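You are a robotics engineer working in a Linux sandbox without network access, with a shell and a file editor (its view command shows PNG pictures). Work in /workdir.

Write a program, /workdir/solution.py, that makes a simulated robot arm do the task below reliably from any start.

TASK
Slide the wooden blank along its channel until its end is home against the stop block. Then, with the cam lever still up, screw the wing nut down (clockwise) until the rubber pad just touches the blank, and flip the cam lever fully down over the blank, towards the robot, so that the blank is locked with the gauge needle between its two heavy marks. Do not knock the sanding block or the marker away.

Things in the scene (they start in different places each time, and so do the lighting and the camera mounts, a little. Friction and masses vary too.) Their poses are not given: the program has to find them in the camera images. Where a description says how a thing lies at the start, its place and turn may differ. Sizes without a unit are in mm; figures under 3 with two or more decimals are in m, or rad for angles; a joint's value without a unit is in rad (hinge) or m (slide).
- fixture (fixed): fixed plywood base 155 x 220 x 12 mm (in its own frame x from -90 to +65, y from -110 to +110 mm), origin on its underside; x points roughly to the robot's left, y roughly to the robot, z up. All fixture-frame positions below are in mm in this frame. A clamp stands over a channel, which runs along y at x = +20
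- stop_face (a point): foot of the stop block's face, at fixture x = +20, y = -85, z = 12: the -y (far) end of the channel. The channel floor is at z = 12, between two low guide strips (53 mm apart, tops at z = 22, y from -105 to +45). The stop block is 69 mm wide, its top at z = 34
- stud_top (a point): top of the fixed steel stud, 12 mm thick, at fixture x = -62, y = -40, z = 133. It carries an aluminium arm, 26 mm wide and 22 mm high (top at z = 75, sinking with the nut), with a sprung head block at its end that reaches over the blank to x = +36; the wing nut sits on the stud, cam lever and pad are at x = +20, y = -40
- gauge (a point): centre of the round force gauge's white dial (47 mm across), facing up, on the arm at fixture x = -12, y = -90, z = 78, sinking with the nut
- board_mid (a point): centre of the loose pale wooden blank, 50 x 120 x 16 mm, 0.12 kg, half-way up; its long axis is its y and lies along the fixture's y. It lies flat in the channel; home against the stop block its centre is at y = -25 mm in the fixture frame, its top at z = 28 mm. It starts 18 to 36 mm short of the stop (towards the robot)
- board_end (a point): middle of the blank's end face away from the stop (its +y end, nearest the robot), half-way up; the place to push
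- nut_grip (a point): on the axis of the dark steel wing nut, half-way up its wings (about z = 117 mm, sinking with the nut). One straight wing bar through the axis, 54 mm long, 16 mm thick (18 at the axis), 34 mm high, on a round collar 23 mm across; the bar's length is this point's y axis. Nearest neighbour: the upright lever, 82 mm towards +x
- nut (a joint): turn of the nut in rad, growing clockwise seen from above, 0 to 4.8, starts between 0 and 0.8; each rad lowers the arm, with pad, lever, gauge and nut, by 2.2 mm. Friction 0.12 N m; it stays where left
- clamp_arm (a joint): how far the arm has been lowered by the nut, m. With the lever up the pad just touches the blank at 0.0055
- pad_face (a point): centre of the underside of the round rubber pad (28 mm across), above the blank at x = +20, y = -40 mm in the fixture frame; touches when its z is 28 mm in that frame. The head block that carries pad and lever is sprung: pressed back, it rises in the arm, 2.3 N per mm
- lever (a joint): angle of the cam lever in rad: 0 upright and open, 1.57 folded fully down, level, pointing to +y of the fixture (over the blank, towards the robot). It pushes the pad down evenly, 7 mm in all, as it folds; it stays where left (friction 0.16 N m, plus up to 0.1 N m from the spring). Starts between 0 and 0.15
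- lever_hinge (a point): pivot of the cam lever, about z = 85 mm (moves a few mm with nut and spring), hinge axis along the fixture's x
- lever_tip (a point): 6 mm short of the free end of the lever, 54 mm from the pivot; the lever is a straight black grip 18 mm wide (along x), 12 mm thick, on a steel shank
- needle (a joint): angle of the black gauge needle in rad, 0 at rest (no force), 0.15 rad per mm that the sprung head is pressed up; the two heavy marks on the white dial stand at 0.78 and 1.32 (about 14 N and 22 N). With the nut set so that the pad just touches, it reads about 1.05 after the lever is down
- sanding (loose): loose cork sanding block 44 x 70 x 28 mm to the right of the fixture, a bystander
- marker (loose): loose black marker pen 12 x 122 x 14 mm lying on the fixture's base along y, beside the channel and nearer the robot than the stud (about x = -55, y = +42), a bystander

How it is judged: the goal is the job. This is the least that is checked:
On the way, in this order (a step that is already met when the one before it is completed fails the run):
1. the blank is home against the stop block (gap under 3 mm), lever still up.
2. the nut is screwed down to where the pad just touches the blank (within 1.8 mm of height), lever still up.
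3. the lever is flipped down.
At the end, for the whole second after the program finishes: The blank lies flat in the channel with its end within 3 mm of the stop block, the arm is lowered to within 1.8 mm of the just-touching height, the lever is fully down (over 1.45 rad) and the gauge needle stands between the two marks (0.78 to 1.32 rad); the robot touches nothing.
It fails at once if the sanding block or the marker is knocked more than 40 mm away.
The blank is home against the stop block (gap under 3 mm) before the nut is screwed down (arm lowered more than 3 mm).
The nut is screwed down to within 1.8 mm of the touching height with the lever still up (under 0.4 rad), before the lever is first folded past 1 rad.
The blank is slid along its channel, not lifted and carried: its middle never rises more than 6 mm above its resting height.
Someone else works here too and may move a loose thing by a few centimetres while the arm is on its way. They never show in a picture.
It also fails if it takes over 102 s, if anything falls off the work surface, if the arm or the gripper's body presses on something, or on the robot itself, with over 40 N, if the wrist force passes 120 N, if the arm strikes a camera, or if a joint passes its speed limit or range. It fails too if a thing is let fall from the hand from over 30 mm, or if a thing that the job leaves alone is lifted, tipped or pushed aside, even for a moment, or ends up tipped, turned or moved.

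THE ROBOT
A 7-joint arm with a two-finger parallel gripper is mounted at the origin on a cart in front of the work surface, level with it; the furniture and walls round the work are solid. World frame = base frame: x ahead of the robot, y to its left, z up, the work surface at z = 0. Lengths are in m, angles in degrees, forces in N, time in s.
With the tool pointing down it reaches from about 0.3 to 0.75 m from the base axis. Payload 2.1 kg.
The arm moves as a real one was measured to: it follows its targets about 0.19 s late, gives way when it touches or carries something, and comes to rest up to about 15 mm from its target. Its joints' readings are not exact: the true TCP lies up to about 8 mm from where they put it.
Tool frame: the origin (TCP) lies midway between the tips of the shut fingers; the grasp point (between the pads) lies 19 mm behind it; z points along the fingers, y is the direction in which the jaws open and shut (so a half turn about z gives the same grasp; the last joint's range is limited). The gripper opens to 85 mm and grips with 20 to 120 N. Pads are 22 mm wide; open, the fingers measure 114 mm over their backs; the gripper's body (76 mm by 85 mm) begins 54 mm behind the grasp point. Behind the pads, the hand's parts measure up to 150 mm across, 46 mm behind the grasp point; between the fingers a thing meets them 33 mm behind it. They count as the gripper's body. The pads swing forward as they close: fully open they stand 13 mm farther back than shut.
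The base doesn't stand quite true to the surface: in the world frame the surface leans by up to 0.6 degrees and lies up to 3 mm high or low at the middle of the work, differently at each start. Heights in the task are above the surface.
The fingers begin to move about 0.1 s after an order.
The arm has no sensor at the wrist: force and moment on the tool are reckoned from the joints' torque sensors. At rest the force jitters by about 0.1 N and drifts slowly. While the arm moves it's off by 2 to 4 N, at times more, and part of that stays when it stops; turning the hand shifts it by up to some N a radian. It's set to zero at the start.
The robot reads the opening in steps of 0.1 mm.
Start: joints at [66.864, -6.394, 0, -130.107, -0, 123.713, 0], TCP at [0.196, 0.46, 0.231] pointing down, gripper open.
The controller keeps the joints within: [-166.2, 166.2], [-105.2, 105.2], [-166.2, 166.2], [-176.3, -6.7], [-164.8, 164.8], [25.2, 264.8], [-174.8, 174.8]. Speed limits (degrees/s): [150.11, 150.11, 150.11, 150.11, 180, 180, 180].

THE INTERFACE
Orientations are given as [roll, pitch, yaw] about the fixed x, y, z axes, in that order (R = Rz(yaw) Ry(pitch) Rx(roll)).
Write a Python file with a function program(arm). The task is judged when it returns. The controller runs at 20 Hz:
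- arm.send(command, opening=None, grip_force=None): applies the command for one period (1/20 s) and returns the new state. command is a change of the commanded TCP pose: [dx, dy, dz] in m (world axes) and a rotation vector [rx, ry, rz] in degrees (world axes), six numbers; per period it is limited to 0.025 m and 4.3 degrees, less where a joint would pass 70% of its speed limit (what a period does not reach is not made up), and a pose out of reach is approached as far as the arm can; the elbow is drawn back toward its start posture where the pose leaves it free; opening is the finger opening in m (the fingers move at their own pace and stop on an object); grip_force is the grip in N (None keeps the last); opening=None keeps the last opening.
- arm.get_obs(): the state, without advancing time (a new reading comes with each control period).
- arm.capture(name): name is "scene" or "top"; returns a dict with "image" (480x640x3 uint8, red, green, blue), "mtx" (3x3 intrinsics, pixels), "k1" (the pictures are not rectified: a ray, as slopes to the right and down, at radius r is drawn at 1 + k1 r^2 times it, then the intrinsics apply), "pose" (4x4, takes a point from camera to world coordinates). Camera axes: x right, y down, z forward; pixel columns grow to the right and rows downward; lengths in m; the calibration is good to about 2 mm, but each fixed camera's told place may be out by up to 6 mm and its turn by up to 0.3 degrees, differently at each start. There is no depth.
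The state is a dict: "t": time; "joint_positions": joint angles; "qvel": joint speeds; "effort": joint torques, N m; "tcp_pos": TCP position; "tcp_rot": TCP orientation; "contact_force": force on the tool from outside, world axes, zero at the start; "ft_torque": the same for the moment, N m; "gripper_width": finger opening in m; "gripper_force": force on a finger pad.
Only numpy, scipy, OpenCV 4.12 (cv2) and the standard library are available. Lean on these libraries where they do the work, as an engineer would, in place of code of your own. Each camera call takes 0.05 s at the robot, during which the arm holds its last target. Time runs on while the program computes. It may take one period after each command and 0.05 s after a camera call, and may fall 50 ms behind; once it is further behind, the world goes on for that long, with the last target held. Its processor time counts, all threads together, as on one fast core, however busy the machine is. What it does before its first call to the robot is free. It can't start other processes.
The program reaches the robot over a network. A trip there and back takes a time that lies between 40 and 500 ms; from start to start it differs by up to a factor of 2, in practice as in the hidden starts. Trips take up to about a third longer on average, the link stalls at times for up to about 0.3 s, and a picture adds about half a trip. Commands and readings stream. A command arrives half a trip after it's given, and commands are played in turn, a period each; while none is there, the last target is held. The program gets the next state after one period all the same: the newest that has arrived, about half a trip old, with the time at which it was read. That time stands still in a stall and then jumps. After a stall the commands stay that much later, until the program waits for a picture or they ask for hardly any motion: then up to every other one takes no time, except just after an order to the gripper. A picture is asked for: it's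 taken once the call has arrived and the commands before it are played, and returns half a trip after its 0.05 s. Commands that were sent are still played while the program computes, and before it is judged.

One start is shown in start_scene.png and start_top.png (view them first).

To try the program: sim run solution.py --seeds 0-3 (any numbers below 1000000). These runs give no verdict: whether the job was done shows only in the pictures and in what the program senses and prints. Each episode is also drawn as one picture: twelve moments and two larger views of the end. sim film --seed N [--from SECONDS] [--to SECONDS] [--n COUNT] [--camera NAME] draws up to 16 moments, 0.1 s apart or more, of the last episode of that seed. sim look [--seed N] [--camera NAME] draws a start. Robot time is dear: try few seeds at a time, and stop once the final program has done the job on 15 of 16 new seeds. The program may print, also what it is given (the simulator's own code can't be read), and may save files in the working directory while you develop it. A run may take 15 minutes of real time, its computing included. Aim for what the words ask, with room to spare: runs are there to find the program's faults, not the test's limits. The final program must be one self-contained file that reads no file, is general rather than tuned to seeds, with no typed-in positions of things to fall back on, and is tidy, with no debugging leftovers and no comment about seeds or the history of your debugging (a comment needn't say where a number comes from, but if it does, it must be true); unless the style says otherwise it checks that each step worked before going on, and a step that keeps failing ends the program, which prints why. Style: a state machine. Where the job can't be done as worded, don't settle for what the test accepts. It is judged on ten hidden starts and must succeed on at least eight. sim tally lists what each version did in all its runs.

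View /workdir/start_scene.png

View /workdir/start_top.png

```bash
cd /workdir; ls -la; sim --help; sim run --help; sim look --help; sim film --help; nproc; python3 -c "import scipy,cv2,numpy;print(scipy.__version__,cv2.__version__,numpy.__version__)"; pip list 2>/dev/null
```

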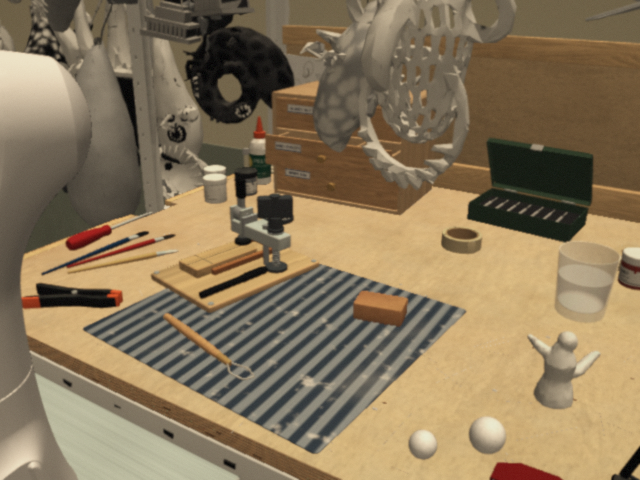

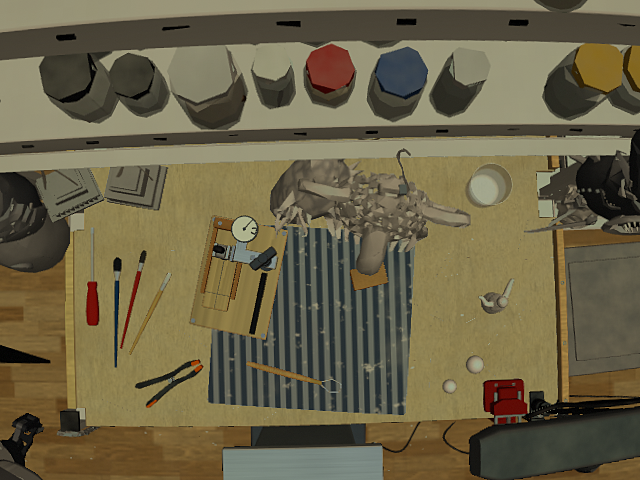

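```text
total 872
drwxr-xr-x  3 agent agent   4096 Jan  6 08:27 .
drwxr-xr-x 23 root  root    4096 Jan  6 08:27 ..
drwxr-xr-x  2 agent agent   4096 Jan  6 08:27 pics
-rw-r--r--  1 agent agent 472949 Jan  1  1970 start_scene.png
-rw-r--r--  1 agent agent 403202 Jan  1  1970 start_top.png
usage: sim [-h] {run,look,film,tally} ...

positional arguments:
  {run,look,film,tally}

options:
  -h, --help            show this help message and exit
usage: sim run [-h] [--seeds SEEDS] [--film] program

positional arguments:
  program

options:
  -h, --help     show this help message and exit
  --seeds SEEDS
  --film
usage: sim look [-h] [--seed SEED] [--camera CAMERA]

options:
  -h, --help       show this help message and exit
  --seed SEED
  --camera CAMERA
usage: sim film [-h] [--seed SEED] [--from START] [--to STOP] [--n N]
                [--camera CAMERA]

options:
  -h, --help       show this help message and exit
  --seed SEED
  --from START
  --to STOP
  --n N
  --camera CAMERA
4
1.16.1 4.12.0 2.3.5
```

```bash
cd /workdir; ls pics; for s in 0 1 2; do sim look --seed $s; done; sim look --seed 0 --camera foo; sim tally; ls pics
```

```text
picture: /workdir/pics/look_1.png
picture: /workdir/pics/look_2.png
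picture: /workdir/pics/look_3.png
no runs yet
look_1.png
look_2.png
look_3.png
refused: cameras: scene, top
```

```bash
cd /workdir; mkdir -p dev; cat > dev/grab.py <<'E'
import numpy as np, pickle, time, os
def program(arm):
    o=arm.get_obs(); print(o)
    d={}
    for n in ("scene","top"):
        d[n]=arm.capture(n); d[n+'2']=arm.capture(n); print(arm.get_obs()['t'])
        print(n,d[n]['mtx'],d[n]['k1'],d[n]['pose'])
    k=0
    while os.path.exists(f'/workdir/dev/g{k}.pkl'): k+=1
    pickle.dump(d,open(f'/workdir/dev/g{k}.pkl','wb')); print(k)
E
sim run dev/grab.py --seeds 0-1; ls dev pics
```

View /workdir/pics/look_1.png

```text
seed 0: ran (2.21 s)
  peaks (forces smoothed over 0.04 s; joint_speed as a share of its limit): {'wrist_N': 0.04, 'joint_speed': 0.0}
  printed:
    {'t': 0.0, 'joint_positions': array([ 6.68627324e+01, -6.44011804e+00, -7.88282590e-03, -1.30051185e+02,
           -6.64834566e-06,  1.23716728e+02,  2.72748667e-03]), 'qvel': array([-0.17956357, -0.04684047, -0.14448142, -0.01394056,  0.07775114,
            0.26992826,  0.02684585]), 'effort': array([-7.29339548e-02, -2.67141367e+01, -1.40920420e-01,  2.26223179e+01,
            6.62585100e-01,  2.31883247e+00, -2.15710034e-02]), 'tcp_pos': array([0.19673392, 0.46023592, 0.23216532]), 'tcp_rot': array([-1.79999116e+02, -1.05660638e-01,  6.68521739e+01]), 'contact_force': array([0., 0., 0.]), 'ft_torque': array([-0.0014829 , -0.0009592 , -0.00223052]), 'gripper_force': 0.0, 'gripper_width': 0.085396}
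    0.4167
    scene [[608.43667884   0.         319.80076392]
     [  0.         608.43667884 227.45608123]
     [  0.           0.           1.        ]] -0.06619086722822629 [[ 0.51486796 -0.33292675  0.7899815  -0.17152967]
     [-0.85653879 -0.1617428   0.4900822  -0.45087021]
     [-0.03538766 -0.92897742 -0.36844086  0.42132938]
     [ 0.          0.          0.          1.        ]]
    0.8417
    top [[729.77691329   0.         305.2633    ]
     [  0.         729.77691329 248.55933129]
     [  0.           0.           1.        ]] -0.24049102798624467 [[ 0.00268476 -0.99784842  0.06550825  0.44120981]
     [-0.99998841 -0.00241722  0.00416291 -0.00570432]
     [-0.00399561 -0.06551866 -0.99784334  1.42073156]
     [ 0.          0.          0.          1.        ]]
    1
seed 1: ran (2.17 s)
  peaks (forces smoothed over 0.04 s; joint_speed as a share of its limit): {'wrist_N': 0.02, 'joint_speed': 0.0}
  printed:
    {'t': 0.0, 'joint_positions': array([ 6.68644728e+01, -6.43813378e+00, -7.11392708e-03, -1.30052908e+02,
            4.75648523e-04,  1.23721497e+02, -7.25145714e-04]), 'qvel': array([-0.15244057,  0.0044598 ,  0.20026794,  0.15369642,  0.10664299,
            0.12563293,  0.07472368]), 'effort': array([-2.16935204e-01, -2.64528606e+01, -2.92338115e-01,  2.27373621e+01,
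            6.93519697e-01,  2.34964491e+00, -2.15644891e-02]), 'tcp_pos': array([0.19671529, 0.46025157, 0.2321417 ]), 'tcp_rot': array([-1.79998808e+02, -1.06722593e-01,  6.68578633e+01]), 'contact_force': array([0., 0., 0.]), 'ft_torque': array([ 0.0022011 , -0.00503602,  0.00148996]), 'gripper_force': 0.0, 'gripper_width': 0.085396}
    0.3833
    scene [[608.43667884   0.         319.80076392]
     [  0.         608.43667884 227.45608123]
     [  0.           0.           1.        ]] -0.06619086722822629 [[ 0.52199117 -0.32591761  0.78822772 -0.15190048]
     [-0.85291267 -0.19069894  0.48597725 -0.42990063]
     [-0.00807436 -0.92596524 -0.37752242  0.429266  ]
     [ 0.          0.          0.          1.        ]]
    0.8167
    top [[729.77691329   0.         305.2633    ]
     [  0.         729.77691329 248.55933129]
     [  0.           0.           1.        ]] -0.24049102798624467 [[-0.01925361 -0.99927536  0.03283382  0.45244569]
     [-0.99979364  0.01902999 -0.00710962 -0.00771315]
     [ 0.00647964 -0.03296393 -0.99943554  1.41393015]
     [ 0.          0.          0.          1.        ]]
    0
2 run
dev:
g0.pkl
g1.pkl
grab.py

pics:
look_1.png
look_2.png
look_3.png
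```

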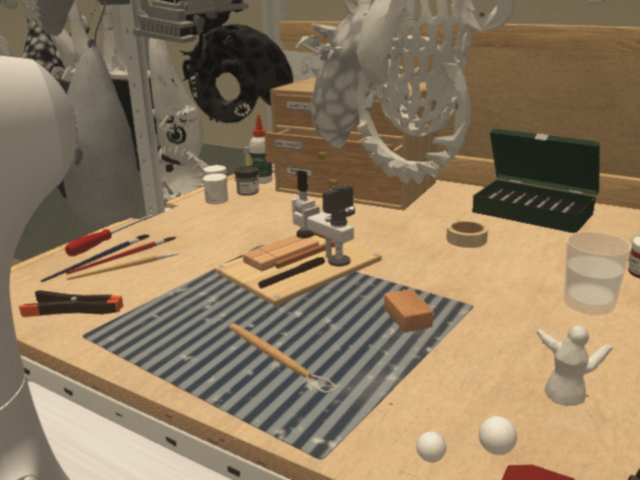

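```bash
cd /workdir; rm dev/g*.pkl; cat > dev/grab.py <<'E'
import numpy as np, pickle, time, os
def program(arm):
    d={}
    for n in ("scene","top"):
        d[n]=arm.capture(n); d[n+'2']=arm.capture(n)
    k=0
    while os.path.exists(f'/workdir/dev/g{k}.pkl'): k+=1
    pickle.dump(d,open(f'/workdir/dev/g{k}.pkl','wb')); print(k)
E
for s in 0 1 2 3 4 5 6 7 8 9 10 11; do sim run dev/grab.py --seeds $s | tr '\n' ' '; echo; done
cat > dev/mont.py <<'E'
import pickle,cv2,numpy as np
T=[];S=[]
for k in range(12):
    d=pickle.load(open(f'dev/g{k}.pkl','rb'))
    T.append(cv2.resize(d['top']['image'][170:370,160:400],None,fx=2,fy=2,interpolation=cv2.INTER_CUBIC))
    S.append(cv2.resize(d['scene']['image'][140:340,130:430],None,fx=1.6,fy=1.6,interpolation=cv2.INTER_CUBIC))
for n,L in (('T',T),('S',S)):
    cv2.imwrite(f'dev/{n}.png',np.vstack([np.hstack(L[i*4:i*4+4]) for i in range(3)])[...,::-1])
print(np.std(d['top']['image'].astype(float)-d['top2']['image']))
E
python3 dev/mont.py
```

View /workdir/dev/T.png

View /workdir/dev/S.png

```text
seed 0: ran (2.21 s)   peaks (forces smoothed over 0.04 s; joint_speed as a share of its limit): {'wrist_N': 0.04, 'joint_speed': 0.0}   printed:     0 1 run 
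seed 1: ran (2.17 s)   peaks (forces smoothed over 0.04 s; joint_speed as a share of its limit): {'wrist_N': 0.02, 'joint_speed': 0.0}   printed:     1 1 run 
seed 2: ran (2.28 s)   peaks (forces smoothed over 0.04 s; joint_speed as a share of its limit): {'wrist_N': 0.05, 'joint_speed': 0.0}   printed:     2 1 run 
seed 3: ran (2.39 s)   peaks (forces smoothed over 0.04 s; joint_speed as a share of its limit): {'wrist_N': 0.03, 'joint_speed': 0.0}   printed:     3 1 run 
seed 4: ran (2.16 s)   peaks (forces smoothed over 0.04 s; joint_speed as a share of its limit): {'wrist_N': 0.03, 'joint_speed': 0.0}   printed:     4 1 run 
seed 5: ran (2.23 s)   peaks (forces smoothed over 0.04 s; joint_speed as a share of its limit): {'wrist_N': 0.04, 'joint_speed': 0.0}   printed:     5 1 run 
seed 6: ran (2.19 s)   peaks (forces smoothed over 0.04 s; joint_speed as a share of its limit): {'wrist_N': 0.02, 'joint_speed': 0.0}   printed:     6 1 run 
seed 7: ran (2.1 s)   peaks (forces smoothed over 0.04 s; joint_speed as a share of its limit): {'wrist_N': 0.03, 'joint_speed': 0.0}   printed:     7 1 run 
seed 8: ran (2.21 s)   peaks (forces smoothed over 0.04 s; joint_speed as a share of its limit): {'wrist_N': 0.04, 'joint_speed': 0.0}   printed:     8 1 run 
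seed 9: ran (1.97 s)   peaks (forces smoothed over 0.04 s; joint_speed as a share of its limit): {'wrist_N': 0.04, 'joint_speed': 0.0}   printed:     9 1 run 
seed 10: ran (2.07 s)   peaks (forces smoothed over 0.04 s; joint_speed as a share of its limit): {'wrist_N': 0.03, 'joint_speed': 0.0}   printed:     10 1 run 
seed 11: ran (2.31 s)   peaks (forces smoothed over 0.04 s; joint_speed as a share of its limit): {'wrist_N': 0.03, 'joint_speed': 0.0}   printed:     11 1 run 
0.8781438882322418
```

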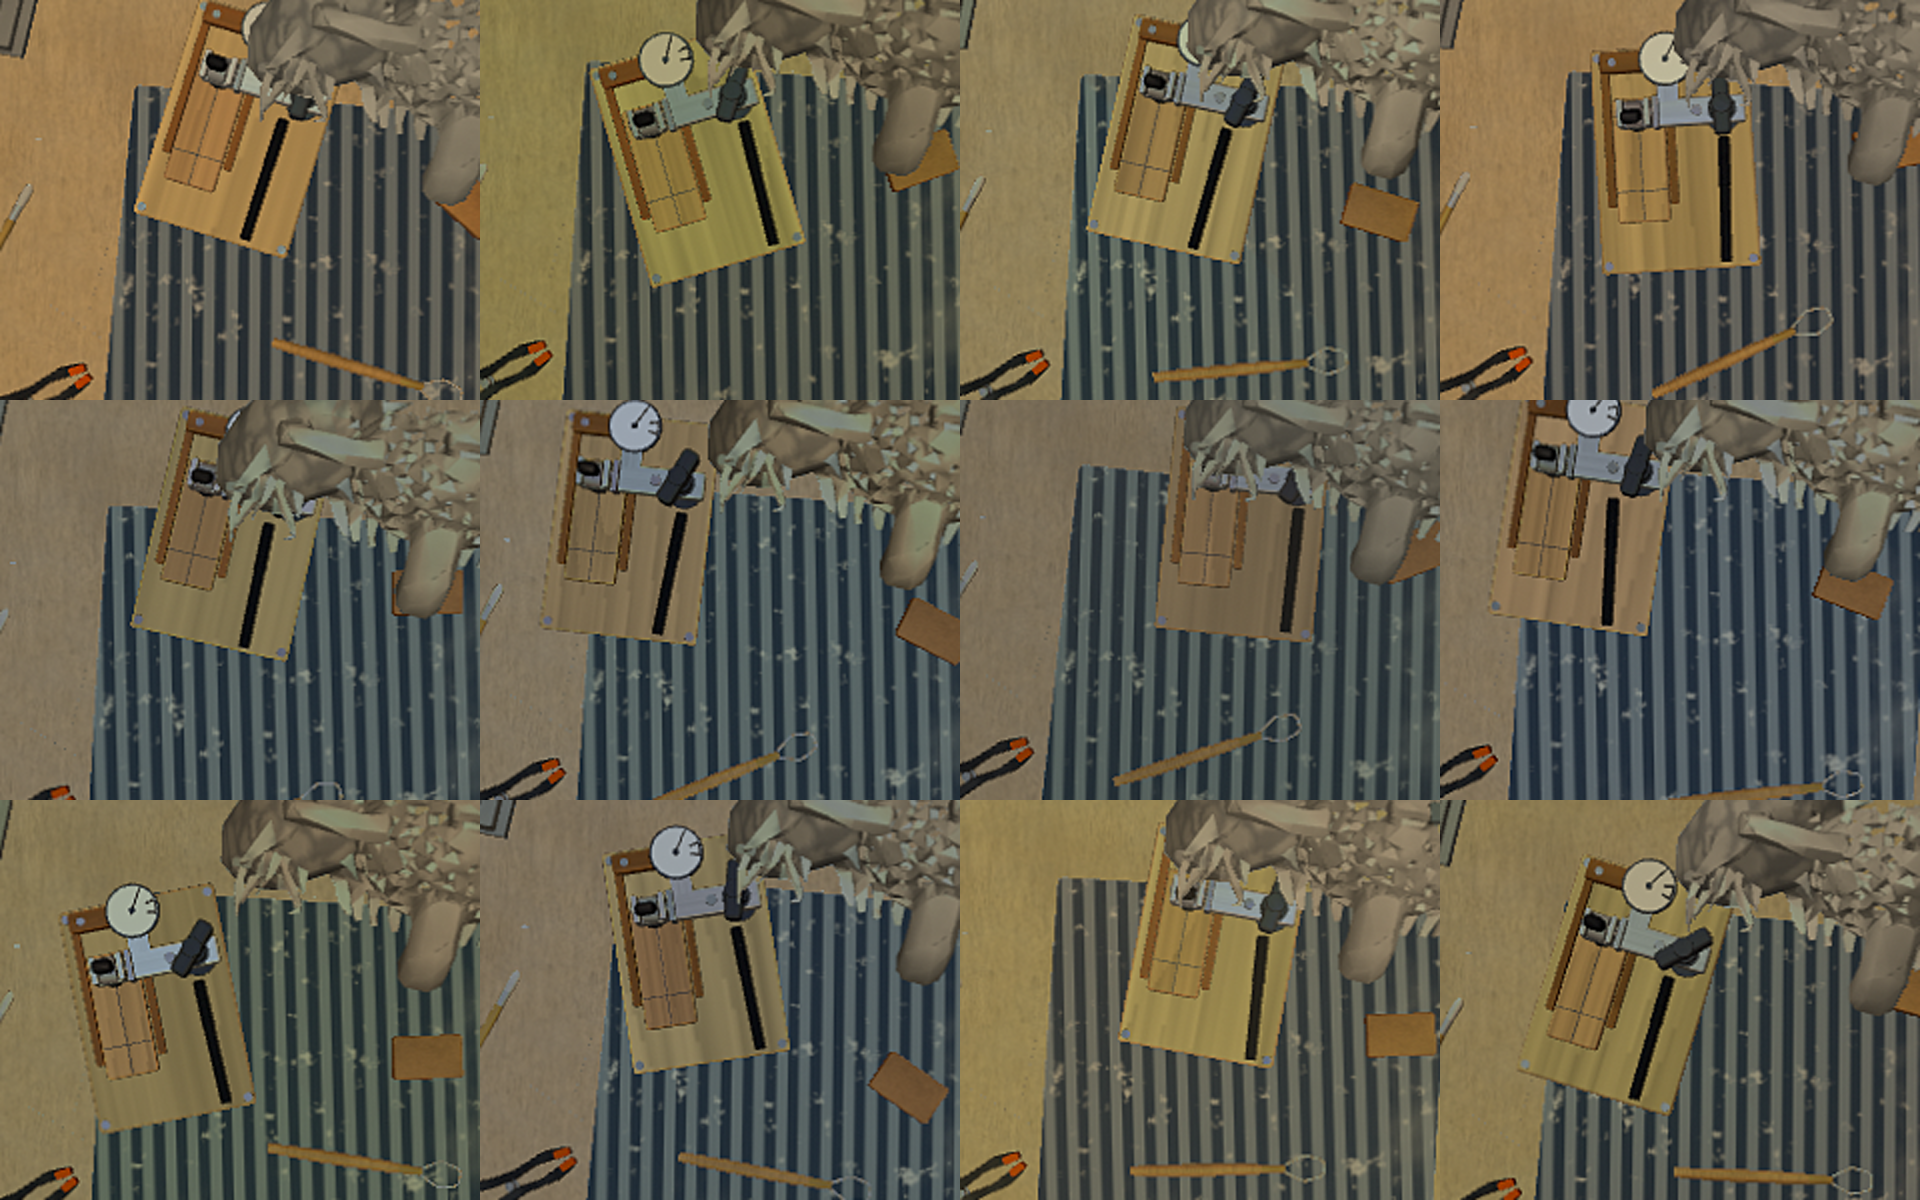

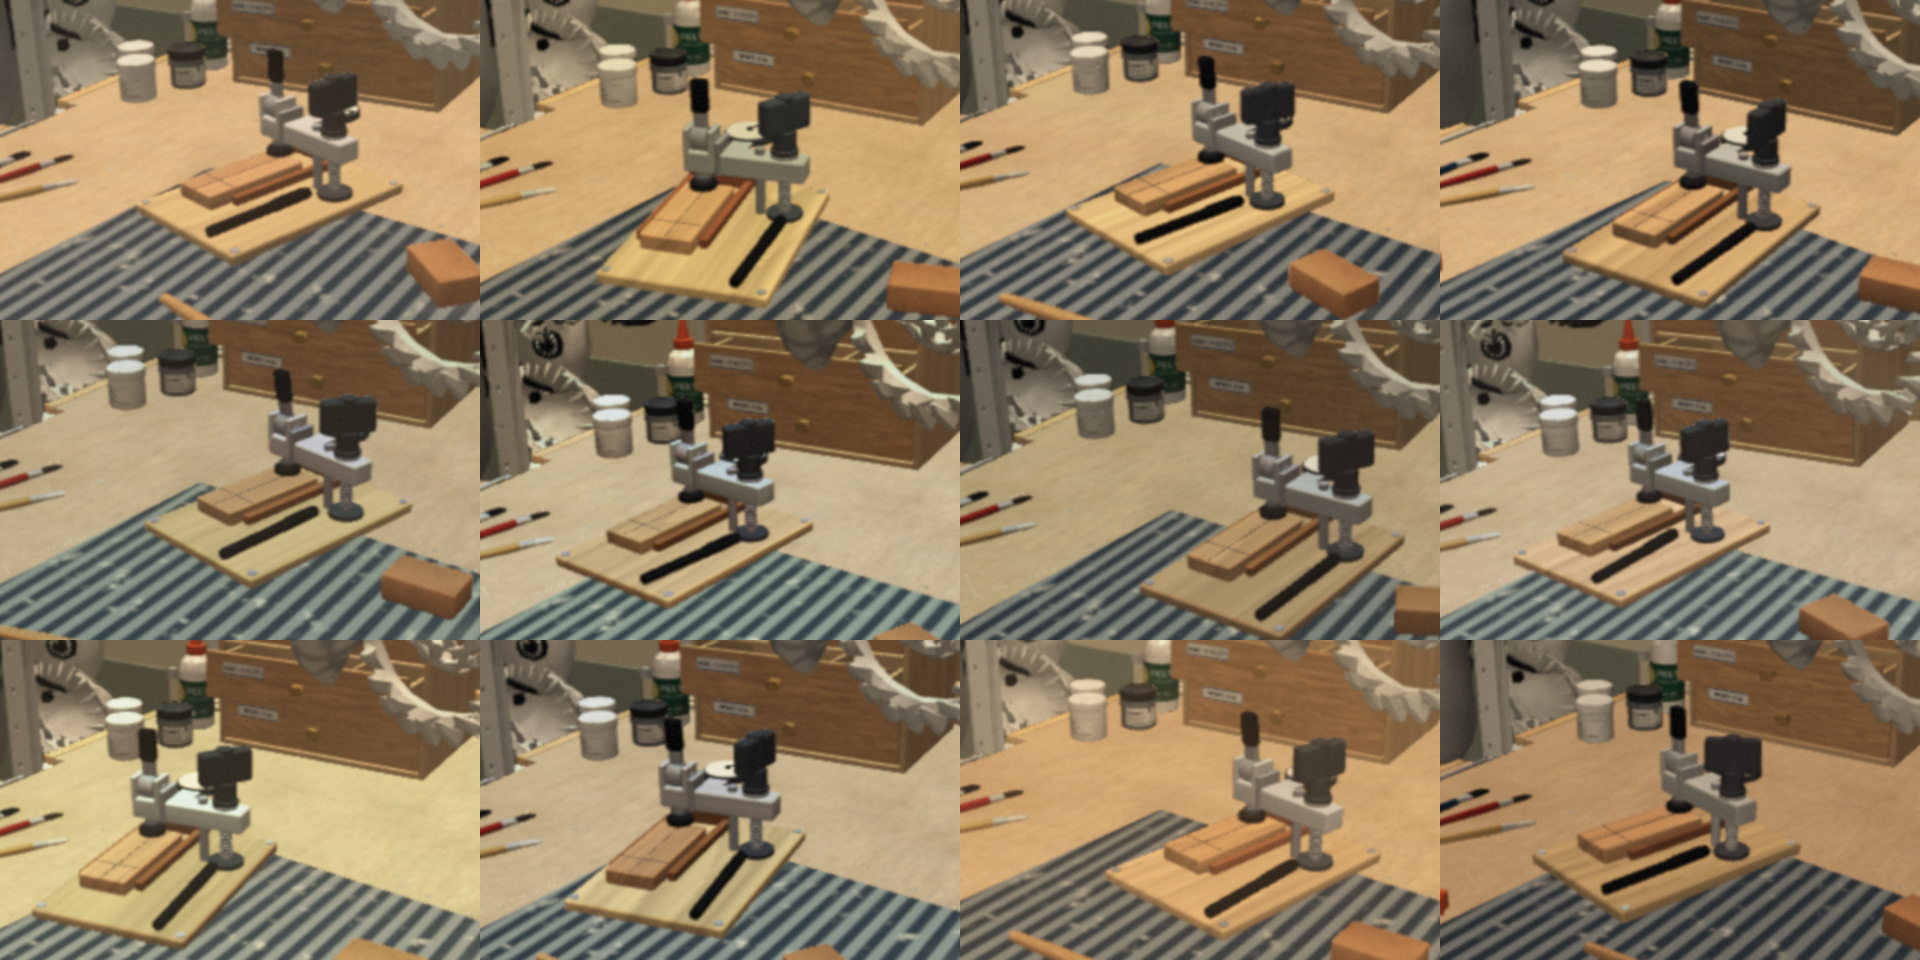

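```bash
cd /workdir; cat > dev/z.py <<'E'
import pickle,cv2,numpy as np
def L(k): return pickle.load(open(f'dev/g{k}.pkl','rb'))
def up(d,n,y0,y1,x0,x1,f):
    im=(d[n]['image'].astype(np.float32)+d[n+'2']['image'])/2
    im=255*(im/255)**0.7
    return cv2.resize(im[y0:y1,x0:x1],None,fx=f,fy=f,interpolation=cv2.INTER_CUBIC).clip(0,255).astype(np.uint8)[...,::-1]
cv2.imwrite('dev/a.png',np.hstack([up(L(1),'scene',175,335,195,355,6),up(L(8),'top',195,355,160,320,6)]))
cv2.imwrite('dev/b.png',np.hstack([up(L(1),'scene',0,240,280,560,3.5),up(L(1),'top',100,340,230,510,3.5)]))
E
python3 dev/z.py
```

View /workdir/dev/a.png

View /workdir/dev/b.png

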